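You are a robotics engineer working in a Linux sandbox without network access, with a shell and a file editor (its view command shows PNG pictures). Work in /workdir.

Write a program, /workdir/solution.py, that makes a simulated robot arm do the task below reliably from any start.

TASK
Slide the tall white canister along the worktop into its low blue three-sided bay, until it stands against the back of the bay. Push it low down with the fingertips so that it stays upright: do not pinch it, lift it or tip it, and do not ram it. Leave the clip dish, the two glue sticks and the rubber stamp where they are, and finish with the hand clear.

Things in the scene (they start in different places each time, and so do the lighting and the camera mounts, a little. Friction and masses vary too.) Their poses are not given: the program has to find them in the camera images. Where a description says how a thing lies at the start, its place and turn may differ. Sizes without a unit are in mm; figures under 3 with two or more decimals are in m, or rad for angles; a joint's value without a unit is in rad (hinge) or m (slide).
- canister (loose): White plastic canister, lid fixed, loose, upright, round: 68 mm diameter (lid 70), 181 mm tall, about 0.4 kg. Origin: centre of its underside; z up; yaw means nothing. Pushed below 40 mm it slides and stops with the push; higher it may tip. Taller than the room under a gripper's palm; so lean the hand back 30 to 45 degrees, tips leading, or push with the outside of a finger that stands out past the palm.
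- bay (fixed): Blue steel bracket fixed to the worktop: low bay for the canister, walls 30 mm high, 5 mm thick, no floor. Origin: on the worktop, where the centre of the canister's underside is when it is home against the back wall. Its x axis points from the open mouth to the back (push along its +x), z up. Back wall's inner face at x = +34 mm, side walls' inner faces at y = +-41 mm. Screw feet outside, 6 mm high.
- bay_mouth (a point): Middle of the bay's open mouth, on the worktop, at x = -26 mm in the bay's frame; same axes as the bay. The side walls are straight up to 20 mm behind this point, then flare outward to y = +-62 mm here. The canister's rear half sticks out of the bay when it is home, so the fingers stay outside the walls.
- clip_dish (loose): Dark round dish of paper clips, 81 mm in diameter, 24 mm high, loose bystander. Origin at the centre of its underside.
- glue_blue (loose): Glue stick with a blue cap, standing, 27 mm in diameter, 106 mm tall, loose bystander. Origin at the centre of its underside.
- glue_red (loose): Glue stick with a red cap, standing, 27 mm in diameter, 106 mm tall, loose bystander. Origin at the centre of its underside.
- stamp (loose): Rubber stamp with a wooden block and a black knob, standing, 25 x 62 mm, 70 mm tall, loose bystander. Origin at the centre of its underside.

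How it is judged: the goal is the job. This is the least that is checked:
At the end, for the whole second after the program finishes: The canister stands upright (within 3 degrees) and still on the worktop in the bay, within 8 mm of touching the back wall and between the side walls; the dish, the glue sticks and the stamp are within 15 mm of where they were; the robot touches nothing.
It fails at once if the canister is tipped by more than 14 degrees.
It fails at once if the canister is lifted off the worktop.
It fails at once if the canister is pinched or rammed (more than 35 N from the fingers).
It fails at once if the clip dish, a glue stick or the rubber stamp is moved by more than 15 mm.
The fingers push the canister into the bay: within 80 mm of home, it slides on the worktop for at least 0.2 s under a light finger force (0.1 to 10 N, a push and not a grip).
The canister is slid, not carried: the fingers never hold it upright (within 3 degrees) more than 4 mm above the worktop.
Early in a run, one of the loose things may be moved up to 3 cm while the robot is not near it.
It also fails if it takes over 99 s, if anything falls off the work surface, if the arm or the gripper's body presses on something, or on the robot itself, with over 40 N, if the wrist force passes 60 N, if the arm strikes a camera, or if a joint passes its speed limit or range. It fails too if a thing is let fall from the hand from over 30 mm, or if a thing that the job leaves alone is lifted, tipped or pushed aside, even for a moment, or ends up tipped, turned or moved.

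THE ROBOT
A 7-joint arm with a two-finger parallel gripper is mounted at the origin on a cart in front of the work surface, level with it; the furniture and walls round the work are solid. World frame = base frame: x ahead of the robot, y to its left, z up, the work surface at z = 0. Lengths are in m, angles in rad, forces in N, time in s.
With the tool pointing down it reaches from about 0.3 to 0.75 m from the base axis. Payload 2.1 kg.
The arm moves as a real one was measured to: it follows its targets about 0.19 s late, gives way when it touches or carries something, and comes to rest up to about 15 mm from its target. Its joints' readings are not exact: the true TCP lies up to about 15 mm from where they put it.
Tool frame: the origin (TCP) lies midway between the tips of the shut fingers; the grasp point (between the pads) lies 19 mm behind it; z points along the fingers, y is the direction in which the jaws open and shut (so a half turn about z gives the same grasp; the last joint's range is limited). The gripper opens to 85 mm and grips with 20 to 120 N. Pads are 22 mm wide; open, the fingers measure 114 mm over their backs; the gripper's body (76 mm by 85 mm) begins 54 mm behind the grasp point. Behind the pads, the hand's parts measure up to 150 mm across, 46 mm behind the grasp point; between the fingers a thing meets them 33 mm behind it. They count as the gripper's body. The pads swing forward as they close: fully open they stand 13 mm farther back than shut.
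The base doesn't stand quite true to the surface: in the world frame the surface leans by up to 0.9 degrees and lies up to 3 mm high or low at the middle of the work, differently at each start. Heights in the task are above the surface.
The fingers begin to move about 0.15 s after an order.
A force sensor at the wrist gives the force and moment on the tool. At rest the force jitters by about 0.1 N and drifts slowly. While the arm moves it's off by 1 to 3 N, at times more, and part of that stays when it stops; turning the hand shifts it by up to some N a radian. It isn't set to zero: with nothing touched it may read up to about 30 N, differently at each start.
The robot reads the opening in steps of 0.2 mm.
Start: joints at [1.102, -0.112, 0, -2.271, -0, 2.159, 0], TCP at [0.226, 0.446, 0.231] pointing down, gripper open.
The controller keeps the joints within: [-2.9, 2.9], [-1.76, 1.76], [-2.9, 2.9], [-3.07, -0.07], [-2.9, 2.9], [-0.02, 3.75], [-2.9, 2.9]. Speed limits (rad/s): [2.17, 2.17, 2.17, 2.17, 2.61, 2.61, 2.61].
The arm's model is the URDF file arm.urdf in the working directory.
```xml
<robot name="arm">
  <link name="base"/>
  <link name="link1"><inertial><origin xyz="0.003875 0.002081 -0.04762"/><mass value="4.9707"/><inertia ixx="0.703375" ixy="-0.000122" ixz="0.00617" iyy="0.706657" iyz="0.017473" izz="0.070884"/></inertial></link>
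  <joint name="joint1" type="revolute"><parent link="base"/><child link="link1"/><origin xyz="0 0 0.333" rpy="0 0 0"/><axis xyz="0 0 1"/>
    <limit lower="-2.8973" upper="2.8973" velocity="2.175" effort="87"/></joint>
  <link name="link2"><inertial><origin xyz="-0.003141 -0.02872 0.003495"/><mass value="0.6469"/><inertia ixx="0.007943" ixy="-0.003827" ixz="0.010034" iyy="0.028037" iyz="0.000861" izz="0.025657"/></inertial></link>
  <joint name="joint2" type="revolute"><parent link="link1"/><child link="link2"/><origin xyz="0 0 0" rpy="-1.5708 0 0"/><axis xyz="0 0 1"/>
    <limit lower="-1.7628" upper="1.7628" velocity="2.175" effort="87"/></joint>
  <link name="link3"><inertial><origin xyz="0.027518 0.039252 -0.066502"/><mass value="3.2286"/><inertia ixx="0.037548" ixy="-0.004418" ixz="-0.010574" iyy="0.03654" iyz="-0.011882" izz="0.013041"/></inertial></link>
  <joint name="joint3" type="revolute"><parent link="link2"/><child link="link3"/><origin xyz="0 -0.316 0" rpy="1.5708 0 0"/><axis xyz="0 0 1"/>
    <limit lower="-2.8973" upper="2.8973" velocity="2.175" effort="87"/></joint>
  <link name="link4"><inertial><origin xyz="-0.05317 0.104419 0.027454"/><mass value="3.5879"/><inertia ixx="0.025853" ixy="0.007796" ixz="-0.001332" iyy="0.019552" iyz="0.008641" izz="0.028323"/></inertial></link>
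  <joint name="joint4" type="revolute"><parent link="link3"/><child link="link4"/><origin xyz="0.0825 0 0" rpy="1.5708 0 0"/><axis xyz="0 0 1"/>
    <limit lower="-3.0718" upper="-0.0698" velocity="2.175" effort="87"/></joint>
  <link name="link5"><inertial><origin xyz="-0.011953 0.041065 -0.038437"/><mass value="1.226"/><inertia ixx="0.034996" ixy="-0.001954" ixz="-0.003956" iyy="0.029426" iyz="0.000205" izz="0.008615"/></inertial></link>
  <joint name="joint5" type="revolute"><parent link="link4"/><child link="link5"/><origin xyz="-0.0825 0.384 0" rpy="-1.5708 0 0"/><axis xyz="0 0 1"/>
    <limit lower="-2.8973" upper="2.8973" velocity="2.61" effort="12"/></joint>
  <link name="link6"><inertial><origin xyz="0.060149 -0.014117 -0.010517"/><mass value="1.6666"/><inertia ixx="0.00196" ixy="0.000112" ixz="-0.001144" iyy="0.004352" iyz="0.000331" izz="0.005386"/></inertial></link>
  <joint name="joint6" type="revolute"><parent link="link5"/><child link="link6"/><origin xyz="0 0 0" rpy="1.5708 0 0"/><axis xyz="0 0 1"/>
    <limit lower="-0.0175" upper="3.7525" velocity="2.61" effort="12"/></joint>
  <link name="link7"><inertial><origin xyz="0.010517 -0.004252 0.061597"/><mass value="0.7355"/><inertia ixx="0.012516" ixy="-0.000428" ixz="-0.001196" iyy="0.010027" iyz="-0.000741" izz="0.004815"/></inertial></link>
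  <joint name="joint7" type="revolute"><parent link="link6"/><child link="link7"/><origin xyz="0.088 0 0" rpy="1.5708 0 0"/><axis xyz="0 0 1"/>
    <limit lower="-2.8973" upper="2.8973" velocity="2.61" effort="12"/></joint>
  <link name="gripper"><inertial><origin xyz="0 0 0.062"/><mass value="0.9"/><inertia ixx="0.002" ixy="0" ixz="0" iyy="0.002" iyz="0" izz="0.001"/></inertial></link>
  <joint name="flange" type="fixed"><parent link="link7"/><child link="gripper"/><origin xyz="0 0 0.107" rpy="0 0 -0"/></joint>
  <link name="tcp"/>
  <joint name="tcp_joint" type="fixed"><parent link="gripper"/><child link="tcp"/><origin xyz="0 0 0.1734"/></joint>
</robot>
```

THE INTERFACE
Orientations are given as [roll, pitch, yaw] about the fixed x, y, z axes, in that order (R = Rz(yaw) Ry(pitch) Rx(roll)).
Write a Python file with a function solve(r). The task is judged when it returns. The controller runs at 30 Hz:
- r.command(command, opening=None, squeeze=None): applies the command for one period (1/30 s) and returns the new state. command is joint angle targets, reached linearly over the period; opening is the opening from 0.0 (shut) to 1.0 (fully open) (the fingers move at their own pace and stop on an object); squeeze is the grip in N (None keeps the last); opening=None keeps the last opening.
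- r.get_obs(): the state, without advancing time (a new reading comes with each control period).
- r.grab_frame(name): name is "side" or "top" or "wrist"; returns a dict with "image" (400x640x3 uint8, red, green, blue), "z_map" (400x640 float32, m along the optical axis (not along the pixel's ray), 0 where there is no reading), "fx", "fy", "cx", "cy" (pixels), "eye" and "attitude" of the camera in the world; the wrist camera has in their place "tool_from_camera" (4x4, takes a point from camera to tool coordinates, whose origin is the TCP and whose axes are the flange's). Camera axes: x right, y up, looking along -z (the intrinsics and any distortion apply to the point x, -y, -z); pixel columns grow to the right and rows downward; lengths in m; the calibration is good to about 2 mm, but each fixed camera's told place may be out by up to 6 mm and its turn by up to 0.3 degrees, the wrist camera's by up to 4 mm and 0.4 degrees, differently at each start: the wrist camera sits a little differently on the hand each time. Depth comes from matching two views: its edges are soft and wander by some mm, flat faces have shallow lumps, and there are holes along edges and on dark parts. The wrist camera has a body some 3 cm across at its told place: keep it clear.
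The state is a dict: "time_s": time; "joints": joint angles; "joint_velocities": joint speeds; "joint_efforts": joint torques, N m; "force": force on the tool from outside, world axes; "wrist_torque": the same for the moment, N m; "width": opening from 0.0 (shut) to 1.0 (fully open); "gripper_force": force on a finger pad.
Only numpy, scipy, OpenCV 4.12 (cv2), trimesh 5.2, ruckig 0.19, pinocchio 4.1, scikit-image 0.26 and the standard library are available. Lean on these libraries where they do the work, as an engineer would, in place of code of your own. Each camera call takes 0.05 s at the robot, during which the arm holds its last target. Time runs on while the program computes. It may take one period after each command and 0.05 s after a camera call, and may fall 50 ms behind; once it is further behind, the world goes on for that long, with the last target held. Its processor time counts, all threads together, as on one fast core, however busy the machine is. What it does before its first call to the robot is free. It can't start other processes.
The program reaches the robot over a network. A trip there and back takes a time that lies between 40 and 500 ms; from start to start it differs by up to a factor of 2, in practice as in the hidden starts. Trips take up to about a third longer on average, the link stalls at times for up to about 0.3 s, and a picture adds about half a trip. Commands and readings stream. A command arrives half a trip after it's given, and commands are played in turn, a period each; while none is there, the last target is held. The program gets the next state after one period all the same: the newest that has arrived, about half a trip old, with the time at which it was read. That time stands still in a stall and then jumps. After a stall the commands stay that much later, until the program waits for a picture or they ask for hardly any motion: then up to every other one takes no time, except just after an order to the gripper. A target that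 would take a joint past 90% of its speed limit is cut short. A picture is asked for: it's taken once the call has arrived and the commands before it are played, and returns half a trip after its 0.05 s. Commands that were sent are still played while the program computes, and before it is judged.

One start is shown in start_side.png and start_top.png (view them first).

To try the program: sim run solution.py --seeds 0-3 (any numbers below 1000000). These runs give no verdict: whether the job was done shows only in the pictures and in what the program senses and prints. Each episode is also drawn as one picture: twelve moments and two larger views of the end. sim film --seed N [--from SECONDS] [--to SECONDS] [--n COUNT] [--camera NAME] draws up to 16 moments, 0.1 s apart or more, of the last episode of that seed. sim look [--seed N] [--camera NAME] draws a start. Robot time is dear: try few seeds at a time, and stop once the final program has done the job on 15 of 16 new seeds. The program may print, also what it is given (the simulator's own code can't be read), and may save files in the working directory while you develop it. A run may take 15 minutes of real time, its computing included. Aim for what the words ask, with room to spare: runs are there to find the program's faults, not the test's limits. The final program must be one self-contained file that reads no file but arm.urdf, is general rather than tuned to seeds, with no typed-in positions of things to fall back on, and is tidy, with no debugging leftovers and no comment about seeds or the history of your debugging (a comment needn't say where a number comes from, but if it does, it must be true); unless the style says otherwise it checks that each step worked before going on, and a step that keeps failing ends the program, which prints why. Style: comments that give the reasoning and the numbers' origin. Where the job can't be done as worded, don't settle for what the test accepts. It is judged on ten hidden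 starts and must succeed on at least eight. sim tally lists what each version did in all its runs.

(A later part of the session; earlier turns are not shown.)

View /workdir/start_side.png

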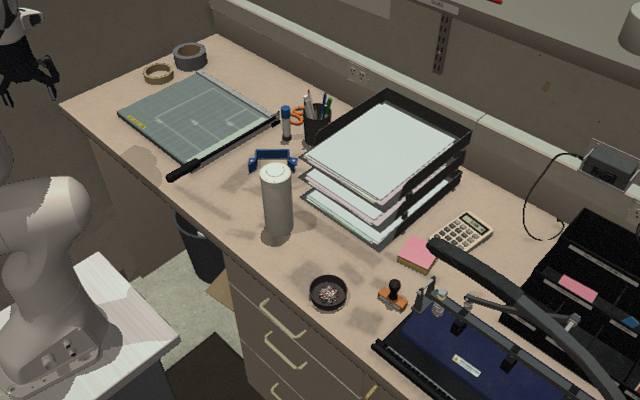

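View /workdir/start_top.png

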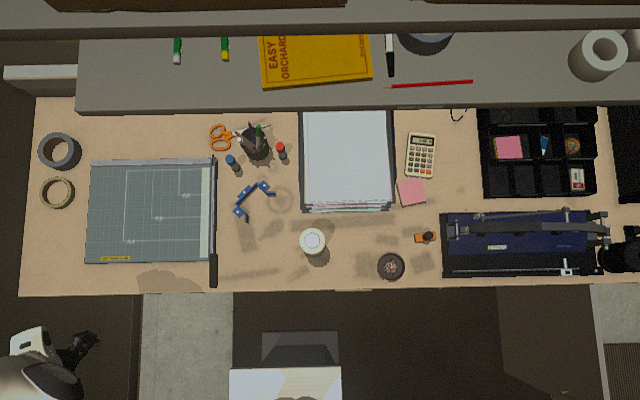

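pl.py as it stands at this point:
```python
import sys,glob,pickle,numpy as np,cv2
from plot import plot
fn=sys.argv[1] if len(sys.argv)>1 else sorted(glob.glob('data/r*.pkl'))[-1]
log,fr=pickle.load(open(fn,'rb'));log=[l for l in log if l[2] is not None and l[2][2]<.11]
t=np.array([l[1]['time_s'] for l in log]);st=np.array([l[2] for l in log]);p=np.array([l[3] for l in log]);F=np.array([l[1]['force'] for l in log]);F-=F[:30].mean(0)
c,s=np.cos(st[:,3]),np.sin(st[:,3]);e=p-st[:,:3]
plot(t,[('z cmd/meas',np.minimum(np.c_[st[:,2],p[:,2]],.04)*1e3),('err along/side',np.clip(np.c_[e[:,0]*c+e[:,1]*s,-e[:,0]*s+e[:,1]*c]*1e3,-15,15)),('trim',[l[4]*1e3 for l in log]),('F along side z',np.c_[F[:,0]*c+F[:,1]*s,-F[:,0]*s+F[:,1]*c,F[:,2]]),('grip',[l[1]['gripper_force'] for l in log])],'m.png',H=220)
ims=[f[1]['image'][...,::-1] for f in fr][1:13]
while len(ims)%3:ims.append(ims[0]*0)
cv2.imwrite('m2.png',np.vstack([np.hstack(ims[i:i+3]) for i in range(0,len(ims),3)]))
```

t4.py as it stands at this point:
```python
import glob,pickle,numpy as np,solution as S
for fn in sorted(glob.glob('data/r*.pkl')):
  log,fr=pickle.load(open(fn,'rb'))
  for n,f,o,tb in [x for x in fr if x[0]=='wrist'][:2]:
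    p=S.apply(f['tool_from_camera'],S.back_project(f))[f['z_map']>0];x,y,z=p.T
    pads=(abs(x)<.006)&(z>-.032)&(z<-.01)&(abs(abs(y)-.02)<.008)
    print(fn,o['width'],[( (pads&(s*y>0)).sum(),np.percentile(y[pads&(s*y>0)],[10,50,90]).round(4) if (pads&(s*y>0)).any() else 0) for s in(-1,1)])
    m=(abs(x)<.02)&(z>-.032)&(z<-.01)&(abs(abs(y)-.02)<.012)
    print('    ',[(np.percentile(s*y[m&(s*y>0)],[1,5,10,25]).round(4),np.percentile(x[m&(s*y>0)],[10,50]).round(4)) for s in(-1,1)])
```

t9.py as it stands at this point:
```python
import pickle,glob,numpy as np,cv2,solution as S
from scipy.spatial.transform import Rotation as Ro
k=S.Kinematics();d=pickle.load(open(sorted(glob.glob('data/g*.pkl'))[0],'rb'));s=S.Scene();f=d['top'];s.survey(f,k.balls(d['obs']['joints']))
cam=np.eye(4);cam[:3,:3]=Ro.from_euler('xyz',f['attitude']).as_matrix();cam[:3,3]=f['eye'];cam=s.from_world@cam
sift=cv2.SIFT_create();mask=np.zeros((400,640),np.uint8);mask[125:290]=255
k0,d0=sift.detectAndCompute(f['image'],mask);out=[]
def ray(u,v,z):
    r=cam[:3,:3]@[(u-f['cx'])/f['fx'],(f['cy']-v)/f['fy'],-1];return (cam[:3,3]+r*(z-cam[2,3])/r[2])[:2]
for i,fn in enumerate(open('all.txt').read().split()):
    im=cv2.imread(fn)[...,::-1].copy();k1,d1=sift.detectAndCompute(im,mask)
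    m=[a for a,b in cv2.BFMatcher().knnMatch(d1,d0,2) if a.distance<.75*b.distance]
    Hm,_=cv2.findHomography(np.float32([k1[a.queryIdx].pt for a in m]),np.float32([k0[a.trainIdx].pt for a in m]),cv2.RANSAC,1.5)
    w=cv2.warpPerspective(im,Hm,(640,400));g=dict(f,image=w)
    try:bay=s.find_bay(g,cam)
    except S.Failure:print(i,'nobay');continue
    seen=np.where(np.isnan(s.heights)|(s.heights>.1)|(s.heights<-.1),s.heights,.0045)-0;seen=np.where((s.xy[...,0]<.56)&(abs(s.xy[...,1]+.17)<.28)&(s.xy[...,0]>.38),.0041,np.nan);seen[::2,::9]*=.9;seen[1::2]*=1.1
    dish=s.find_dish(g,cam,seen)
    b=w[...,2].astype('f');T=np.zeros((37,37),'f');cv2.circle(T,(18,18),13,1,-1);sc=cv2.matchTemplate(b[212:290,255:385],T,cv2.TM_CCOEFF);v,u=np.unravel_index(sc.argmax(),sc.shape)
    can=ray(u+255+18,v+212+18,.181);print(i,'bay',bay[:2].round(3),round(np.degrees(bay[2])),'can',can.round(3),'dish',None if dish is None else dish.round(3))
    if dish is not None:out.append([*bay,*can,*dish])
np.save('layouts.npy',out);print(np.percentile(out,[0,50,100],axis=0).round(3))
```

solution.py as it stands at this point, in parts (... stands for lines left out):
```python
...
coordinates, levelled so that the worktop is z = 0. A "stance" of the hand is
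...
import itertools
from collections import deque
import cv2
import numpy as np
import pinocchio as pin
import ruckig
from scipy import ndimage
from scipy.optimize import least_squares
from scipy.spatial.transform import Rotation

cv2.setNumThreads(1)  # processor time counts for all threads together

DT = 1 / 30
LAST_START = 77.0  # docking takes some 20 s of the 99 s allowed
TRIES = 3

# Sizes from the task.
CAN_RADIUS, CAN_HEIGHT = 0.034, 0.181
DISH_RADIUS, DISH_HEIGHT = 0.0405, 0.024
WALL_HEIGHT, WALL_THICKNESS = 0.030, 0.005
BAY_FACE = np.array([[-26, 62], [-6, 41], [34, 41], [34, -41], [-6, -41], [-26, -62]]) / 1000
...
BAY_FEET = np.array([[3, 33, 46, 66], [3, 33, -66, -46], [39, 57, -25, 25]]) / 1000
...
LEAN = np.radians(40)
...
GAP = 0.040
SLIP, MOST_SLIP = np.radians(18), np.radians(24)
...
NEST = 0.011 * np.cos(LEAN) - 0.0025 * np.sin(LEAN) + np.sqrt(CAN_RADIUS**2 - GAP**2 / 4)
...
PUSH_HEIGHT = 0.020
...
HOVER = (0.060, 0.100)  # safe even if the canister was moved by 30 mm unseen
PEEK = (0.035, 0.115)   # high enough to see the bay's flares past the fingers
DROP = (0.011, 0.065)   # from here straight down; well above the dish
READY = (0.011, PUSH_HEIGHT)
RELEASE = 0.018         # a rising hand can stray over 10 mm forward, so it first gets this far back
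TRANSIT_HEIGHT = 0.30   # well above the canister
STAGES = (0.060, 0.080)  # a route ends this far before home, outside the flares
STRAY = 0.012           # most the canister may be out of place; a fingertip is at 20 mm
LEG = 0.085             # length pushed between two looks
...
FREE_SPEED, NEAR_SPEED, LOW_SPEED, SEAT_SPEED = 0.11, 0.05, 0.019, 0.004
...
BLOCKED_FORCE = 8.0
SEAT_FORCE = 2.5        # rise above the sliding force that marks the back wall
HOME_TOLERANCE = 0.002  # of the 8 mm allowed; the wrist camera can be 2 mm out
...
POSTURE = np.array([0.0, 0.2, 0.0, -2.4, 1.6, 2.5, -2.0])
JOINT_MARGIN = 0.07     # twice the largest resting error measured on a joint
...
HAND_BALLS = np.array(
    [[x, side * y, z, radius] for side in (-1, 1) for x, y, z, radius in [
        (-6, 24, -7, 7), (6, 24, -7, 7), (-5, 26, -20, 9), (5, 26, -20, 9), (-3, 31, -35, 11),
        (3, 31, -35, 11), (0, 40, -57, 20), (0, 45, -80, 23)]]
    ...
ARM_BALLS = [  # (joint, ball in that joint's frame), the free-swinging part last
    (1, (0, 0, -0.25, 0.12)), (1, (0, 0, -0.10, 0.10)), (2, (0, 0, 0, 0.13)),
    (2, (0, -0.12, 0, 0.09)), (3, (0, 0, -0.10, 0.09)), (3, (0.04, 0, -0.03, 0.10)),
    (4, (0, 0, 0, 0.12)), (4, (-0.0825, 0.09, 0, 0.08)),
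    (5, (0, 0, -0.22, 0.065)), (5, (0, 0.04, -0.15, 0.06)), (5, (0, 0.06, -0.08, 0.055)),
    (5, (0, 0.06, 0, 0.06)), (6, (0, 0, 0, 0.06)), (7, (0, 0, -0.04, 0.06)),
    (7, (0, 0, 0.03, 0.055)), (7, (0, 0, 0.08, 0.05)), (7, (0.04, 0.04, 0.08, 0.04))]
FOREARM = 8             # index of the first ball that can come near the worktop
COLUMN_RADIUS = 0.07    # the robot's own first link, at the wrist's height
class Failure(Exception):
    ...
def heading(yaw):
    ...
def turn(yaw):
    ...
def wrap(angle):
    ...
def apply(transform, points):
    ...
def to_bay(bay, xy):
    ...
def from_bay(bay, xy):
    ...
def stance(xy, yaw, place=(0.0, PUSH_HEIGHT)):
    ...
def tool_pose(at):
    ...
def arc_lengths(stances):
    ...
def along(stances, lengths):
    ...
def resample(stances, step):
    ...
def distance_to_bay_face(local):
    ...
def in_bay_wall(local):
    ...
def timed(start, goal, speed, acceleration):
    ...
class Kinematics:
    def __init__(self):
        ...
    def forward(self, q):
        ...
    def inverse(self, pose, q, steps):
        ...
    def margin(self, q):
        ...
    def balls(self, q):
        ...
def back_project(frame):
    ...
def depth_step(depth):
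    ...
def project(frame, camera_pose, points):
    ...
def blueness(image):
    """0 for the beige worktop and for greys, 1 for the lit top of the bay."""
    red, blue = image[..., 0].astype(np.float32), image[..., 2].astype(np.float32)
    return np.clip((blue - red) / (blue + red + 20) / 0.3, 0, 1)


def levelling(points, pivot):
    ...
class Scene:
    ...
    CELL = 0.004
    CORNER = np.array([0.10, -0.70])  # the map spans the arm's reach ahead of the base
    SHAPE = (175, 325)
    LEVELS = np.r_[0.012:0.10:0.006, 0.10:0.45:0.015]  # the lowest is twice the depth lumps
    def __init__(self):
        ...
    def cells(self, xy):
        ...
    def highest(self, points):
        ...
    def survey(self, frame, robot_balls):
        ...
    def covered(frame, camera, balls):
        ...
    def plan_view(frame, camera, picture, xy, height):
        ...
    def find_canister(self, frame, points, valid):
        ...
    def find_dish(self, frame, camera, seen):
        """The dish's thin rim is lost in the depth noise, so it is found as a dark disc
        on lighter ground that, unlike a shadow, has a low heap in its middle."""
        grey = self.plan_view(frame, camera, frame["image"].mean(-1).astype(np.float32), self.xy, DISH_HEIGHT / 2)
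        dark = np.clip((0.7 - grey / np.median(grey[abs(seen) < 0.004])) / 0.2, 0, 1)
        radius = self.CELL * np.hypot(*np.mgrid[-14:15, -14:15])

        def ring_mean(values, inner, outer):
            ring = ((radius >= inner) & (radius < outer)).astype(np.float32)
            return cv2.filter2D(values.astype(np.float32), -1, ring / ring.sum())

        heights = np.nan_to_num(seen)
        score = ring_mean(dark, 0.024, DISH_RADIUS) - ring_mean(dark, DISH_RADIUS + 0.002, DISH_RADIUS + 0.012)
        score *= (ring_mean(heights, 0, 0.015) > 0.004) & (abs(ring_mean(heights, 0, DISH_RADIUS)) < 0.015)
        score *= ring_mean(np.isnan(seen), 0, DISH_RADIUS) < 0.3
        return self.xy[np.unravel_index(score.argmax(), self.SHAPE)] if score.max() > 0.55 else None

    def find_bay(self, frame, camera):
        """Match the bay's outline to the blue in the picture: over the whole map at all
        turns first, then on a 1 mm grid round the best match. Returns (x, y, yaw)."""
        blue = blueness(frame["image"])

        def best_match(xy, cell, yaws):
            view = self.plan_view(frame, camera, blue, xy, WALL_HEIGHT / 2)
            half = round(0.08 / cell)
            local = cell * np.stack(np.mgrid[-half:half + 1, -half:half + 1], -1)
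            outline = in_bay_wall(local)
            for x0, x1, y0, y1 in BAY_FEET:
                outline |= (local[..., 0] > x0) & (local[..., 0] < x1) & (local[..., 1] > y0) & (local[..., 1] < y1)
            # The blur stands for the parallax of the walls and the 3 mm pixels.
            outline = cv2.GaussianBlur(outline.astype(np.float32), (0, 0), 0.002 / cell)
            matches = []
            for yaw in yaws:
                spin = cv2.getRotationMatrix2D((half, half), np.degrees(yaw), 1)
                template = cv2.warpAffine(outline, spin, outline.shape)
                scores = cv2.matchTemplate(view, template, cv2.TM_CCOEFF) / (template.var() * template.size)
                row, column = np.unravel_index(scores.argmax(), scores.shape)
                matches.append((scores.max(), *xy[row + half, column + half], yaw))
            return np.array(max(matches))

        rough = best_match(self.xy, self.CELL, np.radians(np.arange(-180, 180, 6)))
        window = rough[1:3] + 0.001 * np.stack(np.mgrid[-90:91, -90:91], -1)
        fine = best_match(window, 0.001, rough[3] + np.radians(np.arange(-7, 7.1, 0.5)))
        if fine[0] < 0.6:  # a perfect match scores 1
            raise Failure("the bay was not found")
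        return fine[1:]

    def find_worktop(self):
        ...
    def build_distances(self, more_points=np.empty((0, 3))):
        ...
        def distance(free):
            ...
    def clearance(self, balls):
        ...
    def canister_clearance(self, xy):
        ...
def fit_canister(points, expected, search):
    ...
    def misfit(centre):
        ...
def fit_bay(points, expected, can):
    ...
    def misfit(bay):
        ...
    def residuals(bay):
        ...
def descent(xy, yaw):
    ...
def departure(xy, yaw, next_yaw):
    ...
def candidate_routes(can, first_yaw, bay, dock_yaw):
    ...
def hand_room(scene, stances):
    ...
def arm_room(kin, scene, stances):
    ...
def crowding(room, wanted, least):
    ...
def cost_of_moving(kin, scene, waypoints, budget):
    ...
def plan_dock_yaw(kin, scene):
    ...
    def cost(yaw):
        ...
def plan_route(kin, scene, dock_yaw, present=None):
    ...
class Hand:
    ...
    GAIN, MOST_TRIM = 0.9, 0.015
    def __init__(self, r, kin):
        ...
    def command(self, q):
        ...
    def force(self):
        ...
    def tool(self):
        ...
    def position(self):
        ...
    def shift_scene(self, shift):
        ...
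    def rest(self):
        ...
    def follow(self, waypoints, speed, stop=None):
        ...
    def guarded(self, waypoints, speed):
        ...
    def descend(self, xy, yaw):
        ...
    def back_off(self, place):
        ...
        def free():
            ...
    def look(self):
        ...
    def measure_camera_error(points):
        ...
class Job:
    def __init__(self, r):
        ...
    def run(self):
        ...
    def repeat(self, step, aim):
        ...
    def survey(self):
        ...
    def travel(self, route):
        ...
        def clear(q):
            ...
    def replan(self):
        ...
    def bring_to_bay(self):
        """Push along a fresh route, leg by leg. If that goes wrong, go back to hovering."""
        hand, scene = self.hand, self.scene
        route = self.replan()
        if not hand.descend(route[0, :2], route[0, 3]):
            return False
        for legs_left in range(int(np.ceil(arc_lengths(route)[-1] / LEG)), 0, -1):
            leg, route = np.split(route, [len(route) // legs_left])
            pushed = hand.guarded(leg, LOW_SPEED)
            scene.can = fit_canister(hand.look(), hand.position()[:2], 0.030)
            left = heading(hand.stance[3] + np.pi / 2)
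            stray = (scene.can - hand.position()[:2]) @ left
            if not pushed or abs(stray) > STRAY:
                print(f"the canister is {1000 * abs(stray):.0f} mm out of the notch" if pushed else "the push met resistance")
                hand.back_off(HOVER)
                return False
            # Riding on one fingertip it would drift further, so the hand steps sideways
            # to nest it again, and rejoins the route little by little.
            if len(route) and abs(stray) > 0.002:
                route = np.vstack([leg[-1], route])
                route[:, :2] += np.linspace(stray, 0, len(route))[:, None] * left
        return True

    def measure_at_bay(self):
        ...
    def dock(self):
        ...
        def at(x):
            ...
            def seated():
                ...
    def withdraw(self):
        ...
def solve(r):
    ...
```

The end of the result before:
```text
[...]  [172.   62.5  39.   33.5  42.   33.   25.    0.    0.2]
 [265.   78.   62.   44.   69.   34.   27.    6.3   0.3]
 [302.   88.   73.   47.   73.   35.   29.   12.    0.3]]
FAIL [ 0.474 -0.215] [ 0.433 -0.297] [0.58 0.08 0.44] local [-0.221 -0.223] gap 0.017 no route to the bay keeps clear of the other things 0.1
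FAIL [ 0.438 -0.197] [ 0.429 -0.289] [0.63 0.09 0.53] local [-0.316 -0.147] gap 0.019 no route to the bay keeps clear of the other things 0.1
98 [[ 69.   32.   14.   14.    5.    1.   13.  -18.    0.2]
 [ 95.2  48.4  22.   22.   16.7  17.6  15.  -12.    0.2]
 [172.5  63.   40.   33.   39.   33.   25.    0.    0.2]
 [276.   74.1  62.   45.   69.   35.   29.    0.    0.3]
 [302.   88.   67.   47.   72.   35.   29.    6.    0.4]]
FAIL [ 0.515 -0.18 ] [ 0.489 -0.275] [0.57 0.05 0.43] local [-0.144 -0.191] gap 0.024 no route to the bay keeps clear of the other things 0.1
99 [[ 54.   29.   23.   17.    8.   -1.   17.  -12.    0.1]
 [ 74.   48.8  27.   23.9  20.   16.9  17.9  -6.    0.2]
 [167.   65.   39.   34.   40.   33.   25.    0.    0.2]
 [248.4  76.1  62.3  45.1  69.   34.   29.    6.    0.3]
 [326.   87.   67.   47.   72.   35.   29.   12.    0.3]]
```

```bash
cd /workdir; cat solution.py wrap.txt > dev.py; sim run dev.py --seeds 1000,1003,10; python3 pl.py
```

View /workdir/m.png

```text
seed 1000: ran (73.8 s, 1.89 s of it while the program computed)
  peaks (forces smoothed over 0.04 s; joint_speed as a share of its limit): {'wrist_N': 5.53, 'joint_speed': 0.38}
  printed:
    [0.7]   can True [ 0.4437 -0.1589] dish [ 0.464 -0.276] bay [0.571 0.038 0.489]
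    [1.0] route: 184 mm, yaw 49 to 47, docking at 28 deg; room for the hand 18 mm, for the canister 33 mm
    [9.6]   can True [ 0.4698 -0.1634] dish [ 0.464 -0.276] bay [0.571 0.038 0.489]
    [9.6]   fit-exp (hand frame) [-13.3  -6.6] z 108.0 base [ 0.1 -0.  -7.5] cam [-0.6  1.2  0. ]
    [9.9] route: 216 mm, yaw 28 to 51, docking at 28 deg; room for the hand 19 mm, for the canister 32 mm
    [13.6]   can True [ 0.4686 -0.1633] dish [ 0.464 -0.276] bay [0.571 0.038 0.489]
    [13.6]   fit-exp (hand frame) [ 1.2 -0.2] z 94.9 base [ -3.7 -14.4  -7.1] cam [-0.6  1.2  0. ]
    [13.9] route: 215 mm, yaw 28 to 51, docking at 28 deg; room for the hand 19 mm, for the canister 29 mm
    [20.2]   fit-exp (hand frame) [0.5 0.4] z 22.6 base [ -2.5 -14.   -7.5] cam [-0.6  1.2  0. ]
    [27.2]   fit-exp (hand frame) [-0.6 -2.8] z 19.6 base [ -2.5 -14.   -7.8] cam [-0.6  1.2  0. ]
    [32.9]   fit-exp (hand frame) [-2.3 -0.4] z 18.1 base [ -2.5 -14.   -8.4] cam [-0.6  1.2  0. ]
    [39.5]   fit-exp (hand frame) [-2.3 -0.2] z 20.5 base [ -2.5 -14.   -8.3] cam [-0.6  1.2  0. ]
    [47.4]   fit-exp (hand frame) [-1.1  0.3] z 118.5 base [ -2.5 -14.   -6.4] cam [-0.6  1.2  0. ]
    [47.5] canister 64.8 mm from the back wall, -1.6 mm off the bay's axis
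    [53.4]   fit-exp (hand frame) [-0.8  0.6] z 31.6 base [ -2.5 -14.   -7.7] cam [-0.6  1.2  0. ]
    [70.1]   fit-exp (hand frame) [-2.4 -0.6] z 115.3 base [ -2.5 -14.   -6.4] cam [-0.6  1.2  0. ]
    [70.2] canister -2.3 mm from the back wall, -0.3 mm off the bay's axis
    [72.0] done: the canister stands against the back of the bay
    [72.0] bay [0.57394432 0.04183752 0.48454661]
    [72.0] data/r1799219127648.pkl
seed 1003: ran (59.78 s, 1.39 s of it while the program computed)
  peaks (forces smoothed over 0.04 s; joint_speed as a share of its limit): {'wrist_N': 6.06, 'joint_speed': 0.38}
  printed:
    [0.5]   can True [ 0.4586 -0.0822] dish [ 0.464 -0.3  ] bay [0.579 0.083 0.698]
    [0.8] route: 151 mm, yaw 61 to 40, docking at 40 deg; room for the hand 69 mm, for the canister 33 mm
    [8.3]   can True [ 0.4708 -0.1073] dish [ 0.464 -0.3  ] bay [0.579 0.083 0.698]
    [8.3]   fit-exp (hand frame) [-12.2  -7.6] z 107.8 base [-0.  -0.  -0.3] cam [2.  0.8 0. ]
    [8.7] route: 169 mm, yaw 61 to 40, docking at 40 deg; room for the hand 52 mm, for the canister 33 mm
    [15.5]   fit-exp (hand frame) [-0.4  0.6] z 21.9 base [  0.8 -14.4  -0.5] cam [2.  0.8 0. ]
    [23.0]   fit-exp (hand frame) [-0.6 -0.1] z 20.1 base [  0.8 -14.4  -0.5] cam [2.  0.8 0. ]
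    [28.6]   fit-exp (hand frame) [-0.5 -0.1] z 20.1 base [  0.8 -14.4  -0.2] cam [2.  0.8 0. ]
    [35.1]   fit-exp (hand frame) [ 0.3 -1. ] z 118.6 base [  0.8 -14.4   0.7] cam [2.  0.8 0. ]
    [35.2] canister 71.3 mm from the back wall, -1.2 mm off the bay's axis
    [40.6]   fit-exp (hand frame) [-0.9  0.6] z 31.2 base [  0.8 -14.4  -0.1] cam [2.  0.8 0. ]
    [56.5]   fit-exp (hand frame) [-0.3 -0.6] z 113.2 base [  0.8 -14.4   0.8] cam [2.  0.8 0. ]
    [56.6] canister -1.9 mm from the back wall, -0.3 mm off the bay's axis
    [58.2] done: the canister stands against the back of the bay
    [58.2] bay [0.58454297 0.0863904  0.69110869]
    [58.2] data/r1799219116936.pkl
seed 10: ran (70.37 s, 1.88 s of it while the program computed)
  peaks (forces smoothed over 0.04 s; joint_speed as a share of its limit): {'wrist_N': 5.83, 'joint_speed': 0.38}
  printed:
    [0.5]   can True [ 0.4547 -0.1885] dish [ 0.492 -0.304] bay [0.602 0.058 0.463]
    [0.8] route: 253 mm, yaw 55 to 27, docking at 27 deg; room for the hand 23 mm, for the canister 32 mm
    [8.3]   can True [ 0.4621 -0.2096] dish [ 0.492 -0.304] bay [0.602 0.058 0.463]
    [8.3]   fit-exp (hand frame) [-10.2  -7.5] z 101.7 base [ 0.1 -0.1  9.4] cam [2.1 3.6 0. ]
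    [8.7] route: 269 mm, yaw 34 to 48, docking at 27 deg; room for the hand 18 mm, for the canister 25 mm
    [11.7]   can True [ 0.461  -0.2089] dish [ 0.492 -0.304] bay [0.602 0.058 0.463]
    [11.7]   fit-exp (hand frame) [ 0.5 -1.5] z 97.9 base [  0.3 -12.7   9.7] cam [2.1 3.6 0. ]
    [12.0] route: 271 mm, yaw 34 to 48, docking at 27 deg; room for the hand 19 mm, for the canister 26 mm
    [17.8]   fit-exp (hand frame) [ 0.3 -0.3] z 23.1 base [  1.5 -13.7   9.5] cam [2.1 3.6 0. ]
    [23.1]   fit-exp (hand frame) [ 0.5 -0.9] z 19.5 base [  1.5 -13.7   9.5] cam [2.1 3.6 0. ]
    [27.8]   fit-exp (hand frame) [ 0.2 -0.5] z 19.6 base [  1.5 -13.7   9. ] cam [2.1 3.6 0. ]
    [33.2]   fit-exp (hand frame) [ 0.1 -0.4] z 18.6 base [  1.5 -13.7   8.6] cam [2.1 3.6 0. ]
    [39.6]   fit-exp (hand frame) [ 0.3 -0.5] z 20.1 base [  1.5 -13.7   8.7] cam [2.1 3.6 0. ]
    [46.7]   fit-exp (hand frame) [1.2 0.3] z 116.3 base [  1.5 -13.7  10. ] cam [2.1 3.6 0. ]
    [46.9] canister 67.2 mm from the back wall, -4.8 mm off the bay's axis
    [52.3]   fit-exp (hand frame) [-0.7  0.3] z 30.3 base [  1.5 -13.7   9.1] cam [2.1 3.6 0. ]
    [67.0]   fit-exp (hand frame) [ 0.1 -0.6] z 112.4 base [  1.5 -13.7  10.3] cam [2.1 3.6 0. ]
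    [67.2] canister -1.7 mm from the back wall, -0.1 mm off the bay's axis
    [68.8] done: the canister stands against the back of the bay
    [68.8] bay [0.606899   0.06155545 0.45738479]
    [68.8] data/r1799219127419.pkl
seed 10 drawn, picture: /workdir/pics/film_25_10.png
seed 1000 drawn, picture: /workdir/pics/film_25_1000.png
seed 1003 drawn, picture: /workdir/pics/film_25_1003.png
3 run
```

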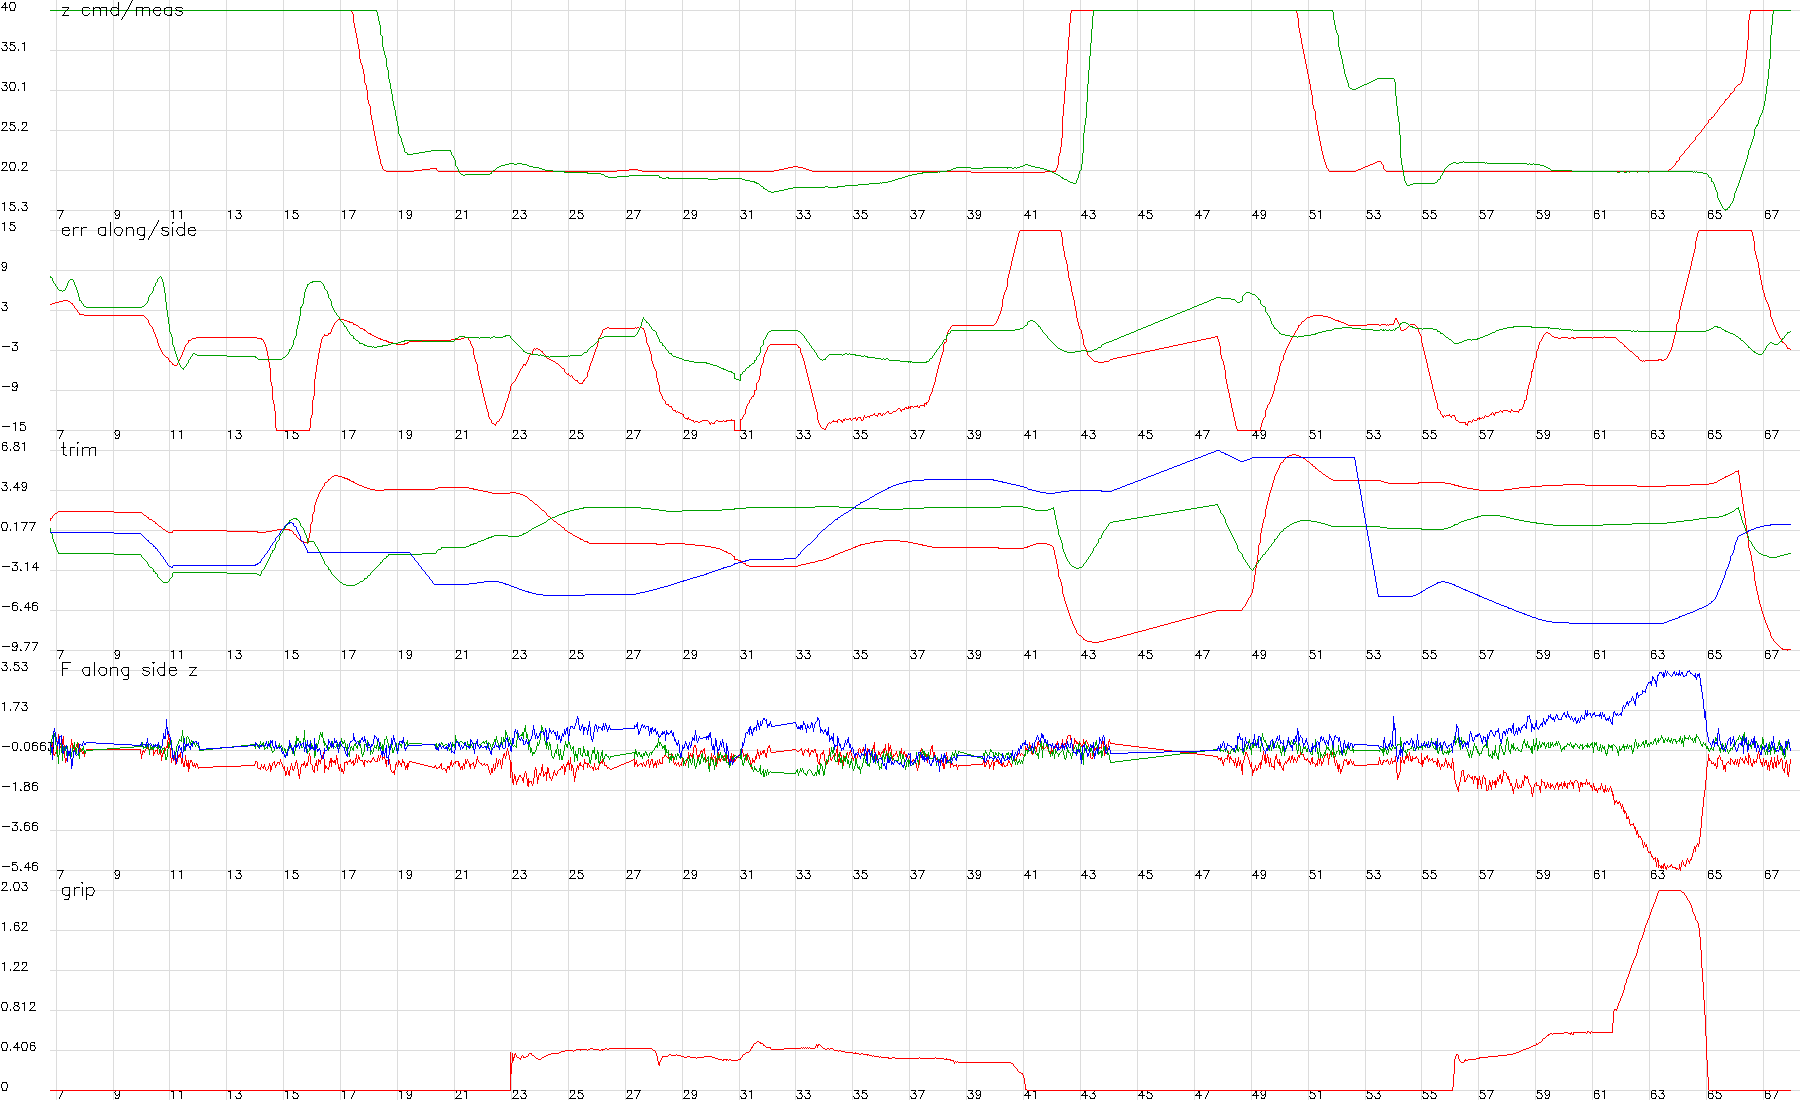

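```bash
cd /workdir; python3 - <<'E'
exec(open('ed.py').read())
rep("LAST_START = 77.0  # docking takes some 20 s of the 99 s allowed","LAST_START = 75.0  # docking and leaving take some 24 s of the 99 s allowed")
rep('''                print(f"the canister is {1000 * abs(stray):.0f} mm out of the notch" if pushed else "the push met resistance")
''','''                print("the canister has left the notch" if pushed else "the push met resistance")
''')
save()
t=s.replace("        if fine[0] < 0.6:","        B.append(fine[0])\n        if fine[0] < 0.6:").replace("        return self.xy[np.unravel_index(score.argmax()","        Dd.append(score.max())\n        return self.xy[np.unravel_index(score.argmax()")+"\nB=[];Dd=[]\n"
open('soldbg.py','w').write(t)
E
sed 's/solution as S/soldbg as S/' t9.py > t9b.py; echo "print('bay',np.sort(S.B).round(2));print('dish',np.sort(S.Dd).round(2))" >> t9b.py; python3 t9b.py | tail -11
python3 - <<'E'
import glob,pickle,numpy as np,soldbg as S
k=S.Kinematics()
for fn in sorted(glob.glob('data/r*.pkl')):
    log,fr=pickle.load(open(fn,'rb'));s=S.Scene();s.survey(fr[0][1],k.balls(fr[0][2]['joints']))
print(np.round(S.B,2),np.round(S.Dd,2))
E
awk 'length>120' solution.py; sed -n '/^def candidate_routes/,/^# -* motion/p' solution.py
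```

```text
 [ 0.633  0.11   0.829  0.515 -0.008  0.524 -0.256]]
bay [0.67 0.68 0.72 0.74 0.78 0.79 0.8  0.81 0.81 0.82 0.85 0.85 0.86 0.86
 0.88 0.88 0.88 0.88 0.9  0.9  0.9  0.91 0.91 0.91 0.91 0.91 0.92 0.92
 0.92 0.92 0.92 0.92 0.92 0.93 0.93 0.93 0.93 0.93 0.93 0.93 0.93 0.94
 0.94 0.94 0.94 0.94 0.94 0.94 0.94 0.94 0.95 0.95 0.95 0.95 0.95 0.96
 0.96 0.96 0.96 0.97 0.99]
dish [0.73 0.75 0.75 0.77 0.8  0.82 0.82 0.84 0.86 0.86 0.86 0.87 0.87 0.89
 0.9  0.9  0.9  0.9  0.9  0.91 0.91 0.91 0.92 0.92 0.92 0.92 0.92 0.92
 0.92 0.92 0.92 0.93 0.93 0.93 0.93 0.93 0.93 0.93 0.93 0.94 0.94 0.94
 0.94 0.94 0.94 0.94 0.94 0.95 0.95 0.95 0.95 0.95 0.95 0.95 0.96 0.96
 0.96 0.97 0.97 0.98 0.99]
[0.94 0.94 0.9  0.93 0.93 0.9  0.89 0.88 0.93 0.72 0.89 0.88 0.96 0.9
 0.96 0.9  0.9 ] [0.92 0.92 0.9  0.92 0.92 0.9  0.92 0.87 0.95 0.93 0.92 0.87 0.92 0.97
 0.92 0.9  0.97]
def candidate_routes(can, first_yaw, bay, dock_yaw):
    """Cubic Bezier curves from the canister to points before the bay, each with its slip
    angles. The hand turns evenly from its first yaw to its last, as far as slip allows."""
    depth, side = to_bay(bay, can)
    ends = [(-stage, 0) for stage in STAGES]
    if depth > -max(STAGES) and abs(side) < 0.01:  # already there: only nest it
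        ends.append((depth + 0.005, side))
    t = np.linspace(0, 1, 25)[:, None]
    for end, first_slip, (lead, tail), share in itertools.product(
            from_bay(bay, ends), (-MOST_SLIP, -SLIP, 0, SLIP, MOST_SLIP),
            ((0.15, 0.2), (0.2, 0.4), (0.4, 0.2), (0.4, 0.4)), (0, 0.5, 1)):
        slip = max(SLIP, abs(first_slip))
        span = np.linalg.norm(end - can)
        bearing = dock_yaw + wrap(np.arctan2(*(end - can)[::-1]) - dock_yaw)
        last_yaw = dock_yaw + share * (bearing - dock_yaw)
        arrival = np.clip(bearing, last_yaw - slip, last_yaw + slip)
        a, b = can, can + lead * span * heading(first_yaw + first_slip)
        c, d = end - tail * span * heading(arrival), end
        xy = (1 - t)**3 * a + 3 * (1 - t)**2 * t * b + 3 * (1 - t) * t**2 * c + t**3 * d
        tangent = (1 - t)**2 * (b - a) + 2 * (1 - t) * t * (c - b) + t**2 * (d - c)
        course = bearing + wrap(np.arctan2(tangent[:, 1], tangent[:, 0]) - bearing)
        yaw = np.clip(np.linspace(first_yaw, last_yaw, len(t)), course - slip, course + slip)
        # A turning hand rolls the canister along by friction. For a disc pushed at its rim
        # about a third of the fingertip's sideways speed counts, and acts like slip.
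        roll = CAN_RADIUS / 3 * np.gradient(yaw) / np.linalg.norm(np.gradient(xy, axis=0), axis=1)
        yield np.c_[xy, np.full(len(t), PUSH_HEIGHT), yaw], abs(course - yaw - roll)


def hand_room(scene, stances):
    """The hand's distance from the scene at each stance."""
    centres = np.array([apply(tool_pose(at), HAND_BALLS[:, :3]) for at in stances])
    return scene.clearance(np.dstack([centres, np.broadcast_to(HAND_BALLS[:, 3], centres.shape[:2])])).min(1)


def arm_room(kin, scene, stances):
    """The arm's distance from the scene and from its own column at each stance; negative
    if it can't pass through them smoothly, in its usual posture and within its range."""
    q = kin.inverse(tool_pose(stances[0]), POSTURE, 25)
    room = []
    for at in stances:
        pose, before = tool_pose(at), q
        q = kin.inverse(pose, q, 4)
        reached = kin.margin(q) > JOINT_MARGIN and abs(kin.forward(q) - pose).max() < 0.002
        smooth = abs(q - before).max() < 0.45  # per 20 mm: about 1.1 rad/s at NEAR_SPEED
        usual = q[2] < 0.5                     # beyond this the elbow has flipped to the other side
        if not (reached and smooth and usual):
            return np.array([-1.0])
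        balls = kin.balls(q)[FOREARM:len(ARM_BALLS)]
        to_column = np.linalg.norm(balls[:, :2], axis=1) - COLUMN_RADIUS - balls[:, 3]
        room.append(min(scene.clearance(balls).min(), to_column.min()))
    return np.array(room)


def crowding(room, wanted, least):
    """The cost, as metres of detour, of having less room than wanted at the worst place
    and along the way: about 10 mm for each mm lacking. Infinite below `least`."""
    lacking = np.maximum(wanted - room, 0)
    return np.inf if room.min() < least else 5 * lacking.max() + lacking.sum()


def cost_of_moving(kin, scene, waypoints, budget):
    """Crowding of hand and arm. 20 mm cover the hand's errors; the arm's balls are rougher."""
    cost = crowding(hand_room(scene, resample(waypoints, 0.01)), 0.020, 0.004)
    if cost >= budget:  # spare the slower test
        return np.inf
    return cost + crowding(arm_room(kin, scene, resample(waypoints, 0.02)), 0.035, 0.010)


def plan_dock_yaw(kin, scene):
    """The hand's yaw for the last push: the bay's own, unless a little off it is roomier."""
    bay = scene.bay
    start = from_bay(bay, [-max(STAGES), 0])

    def cost(yaw):
        waypoints = [stance(start, yaw, PEEK), *descent(start, yaw)[1:], *departure(bay[:2], yaw, yaw)]
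        return 0.15 * abs(yaw - bay[2]) + cost_of_moving(kin, scene, waypoints, np.inf)

    least, yaw = min((cost(yaw), yaw) for yaw in bay[2] + SLIP * np.linspace(-1, 1, 7))
    if np.isinf(least):
        raise Failure("the hand has no room to push into the bay")
    return yaw


def plan_route(kin, scene, dock_yaw, present=None):
    """The shortest roomy route, starting from the present stance or else from high above."""
    routes = []
    for first_yaw in dock_yaw + np.radians(np.arange(-42, 78, 7)):
        first = stance(scene.can, first_yaw, (HOVER[0], TRANSIT_HEIGHT)) if present is None else present
        approach = [first, *descent(scene.can, first_yaw), stance(scene.can, first_yaw)]
        approach_cost = cost_of_moving(kin, scene, approach, np.inf) + 0.05 * abs(first_yaw - first[3])
        if np.isinf(approach_cost):
            continue
        for route, slips in candidate_routes(scene.can, first_yaw, scene.bay, dock_yaw):
            # Length, plus prices on slipping, on turning, and on what is left for docking.
            cost = (approach_cost + arc_lengths(route)[-1] + 0.05 * slips.mean()
                    + 1.0 * np.maximum(slips - SLIP, 0).mean() + 0.1 * max(slips.max() - SLIP, 0)
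                    + 0.05 * abs(np.diff(route[:, 3])).sum() + 0.2 * abs(route[-1, 3] - dock_yaw)
                    + 1.5 * np.linalg.norm(route[-1, :2] - scene.bay[:2]))
            routes.append((cost, route, approach))

    # Crowding only adds to a cost, so the search can stop at the first route dearer than the best.
    best, best_cost, best_waypoints = None, np.inf, None
    for cost, route, approach in sorted(routes, key=lambda entry: entry[0]):
        if cost >= best_cost:
            break
        # The canister may start near something; it only must not get much nearer.
        room = scene.canister_clearance(route[:, :2])
        cost += crowding(room, min(0.025, room[0]), min(0.010, room[0] - 0.002))
        if cost < best_cost:
            waypoints = [*route, *departure(route[-1, :2], route[-1, 3], dock_yaw)]
            cost += cost_of_moving(kin, scene, waypoints, best_cost - cost)
            if cost < best_cost:
                best, best_cost, best_waypoints = route, cost, approach + waypoints
    if best is None:
        raise Failure("no route to the bay keeps clear of the other things")
    first, last, dock = np.degrees([best[0, 3], best[-1, 3], dock_yaw])
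    print(f"route: {1000 * arc_lengths(best)[-1]:.0f} mm, yaw {first:.0f} to {last:.0f}, docking at {dock:.0f} deg; "
          f"room for the hand {1000 * hand_room(scene, resample(best_waypoints, 0.01)).min():.0f} mm, "
          f"for the canister {1000 * scene.canister_clearance(best[:, :2]).min():.0f} mm")
    return best


# ---------------------------------------------------------------- motion
```

```bash
cd /workdir; python3 - <<'E'
exec(open('ed.py').read())
rep("(blue + red + 20) / 0.3, 0, 1)","(blue + red + 20) / 0.22, 0, 1)")
rep("if fine[0] < 0.6:","if fine[0] < 0.55:")
save()
t=s.replace("        if fine[0] < 0.55:","""        B.append(fine[0]);u,v,_=project(frame,camera,np.r_[fine[1:3],0]);cv2.circle(blue,(int(u),int(v)),34,0,-1);Dd.append(best_match(self.xy, self.CELL, np.radians(np.arange(-180, 180, 12)))[0])
        if fine[0] < 0.55:""")+"\nB=[];Dd=[]\n"
open('soldbg.py','w').write(t)
E
cp layouts.npy l0.npy; python3 t9b.py | tail -11; python3 -c "
import numpy as np;print(abs(np.load('l0.npy')-np.load('layouts.npy')).max(0))"
```

```text
 [ 0.633  0.11   0.829  0.515 -0.008  0.524 -0.256]]
bay [0.77 0.79 0.81 0.81 0.86 0.86 0.86 0.88 0.88 0.88 0.9  0.91 0.91 0.91
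 0.92 0.93 0.93 0.93 0.93 0.93 0.94 0.94 0.94 0.94 0.94 0.95 0.95 0.95
 0.95 0.95 0.95 0.96 0.96 0.96 0.96 0.96 0.96 0.96 0.96 0.96 0.96 0.96
 0.96 0.96 0.97 0.97 0.97 0.97 0.97 0.97 0.97 0.98 0.98 0.98 0.98 0.99
 0.99 0.99 0.99 1.   1.01]
dish [0.22 0.23 0.25 0.25 0.3  0.35 0.39 0.4  0.41 0.42 0.43 0.43 0.43 0.47
 0.47 0.47 0.49 0.49 0.49 0.5  0.51 0.51 0.52 0.53 0.53 0.54 0.54 0.54
 0.54 0.54 0.54 0.55 0.56 0.58 0.59 0.59 0.6  0.6  0.62 0.63 0.63 0.64
 0.64 0.65 0.65 0.65 0.65 0.65 0.65 0.67 0.67 0.68 0.68 0.68 0.68 0.69
 0.69 0.69 0.69 0.7  0.71]
[0.001      0.001      0.00872665 0.         0.         0.
 0.        ]
```

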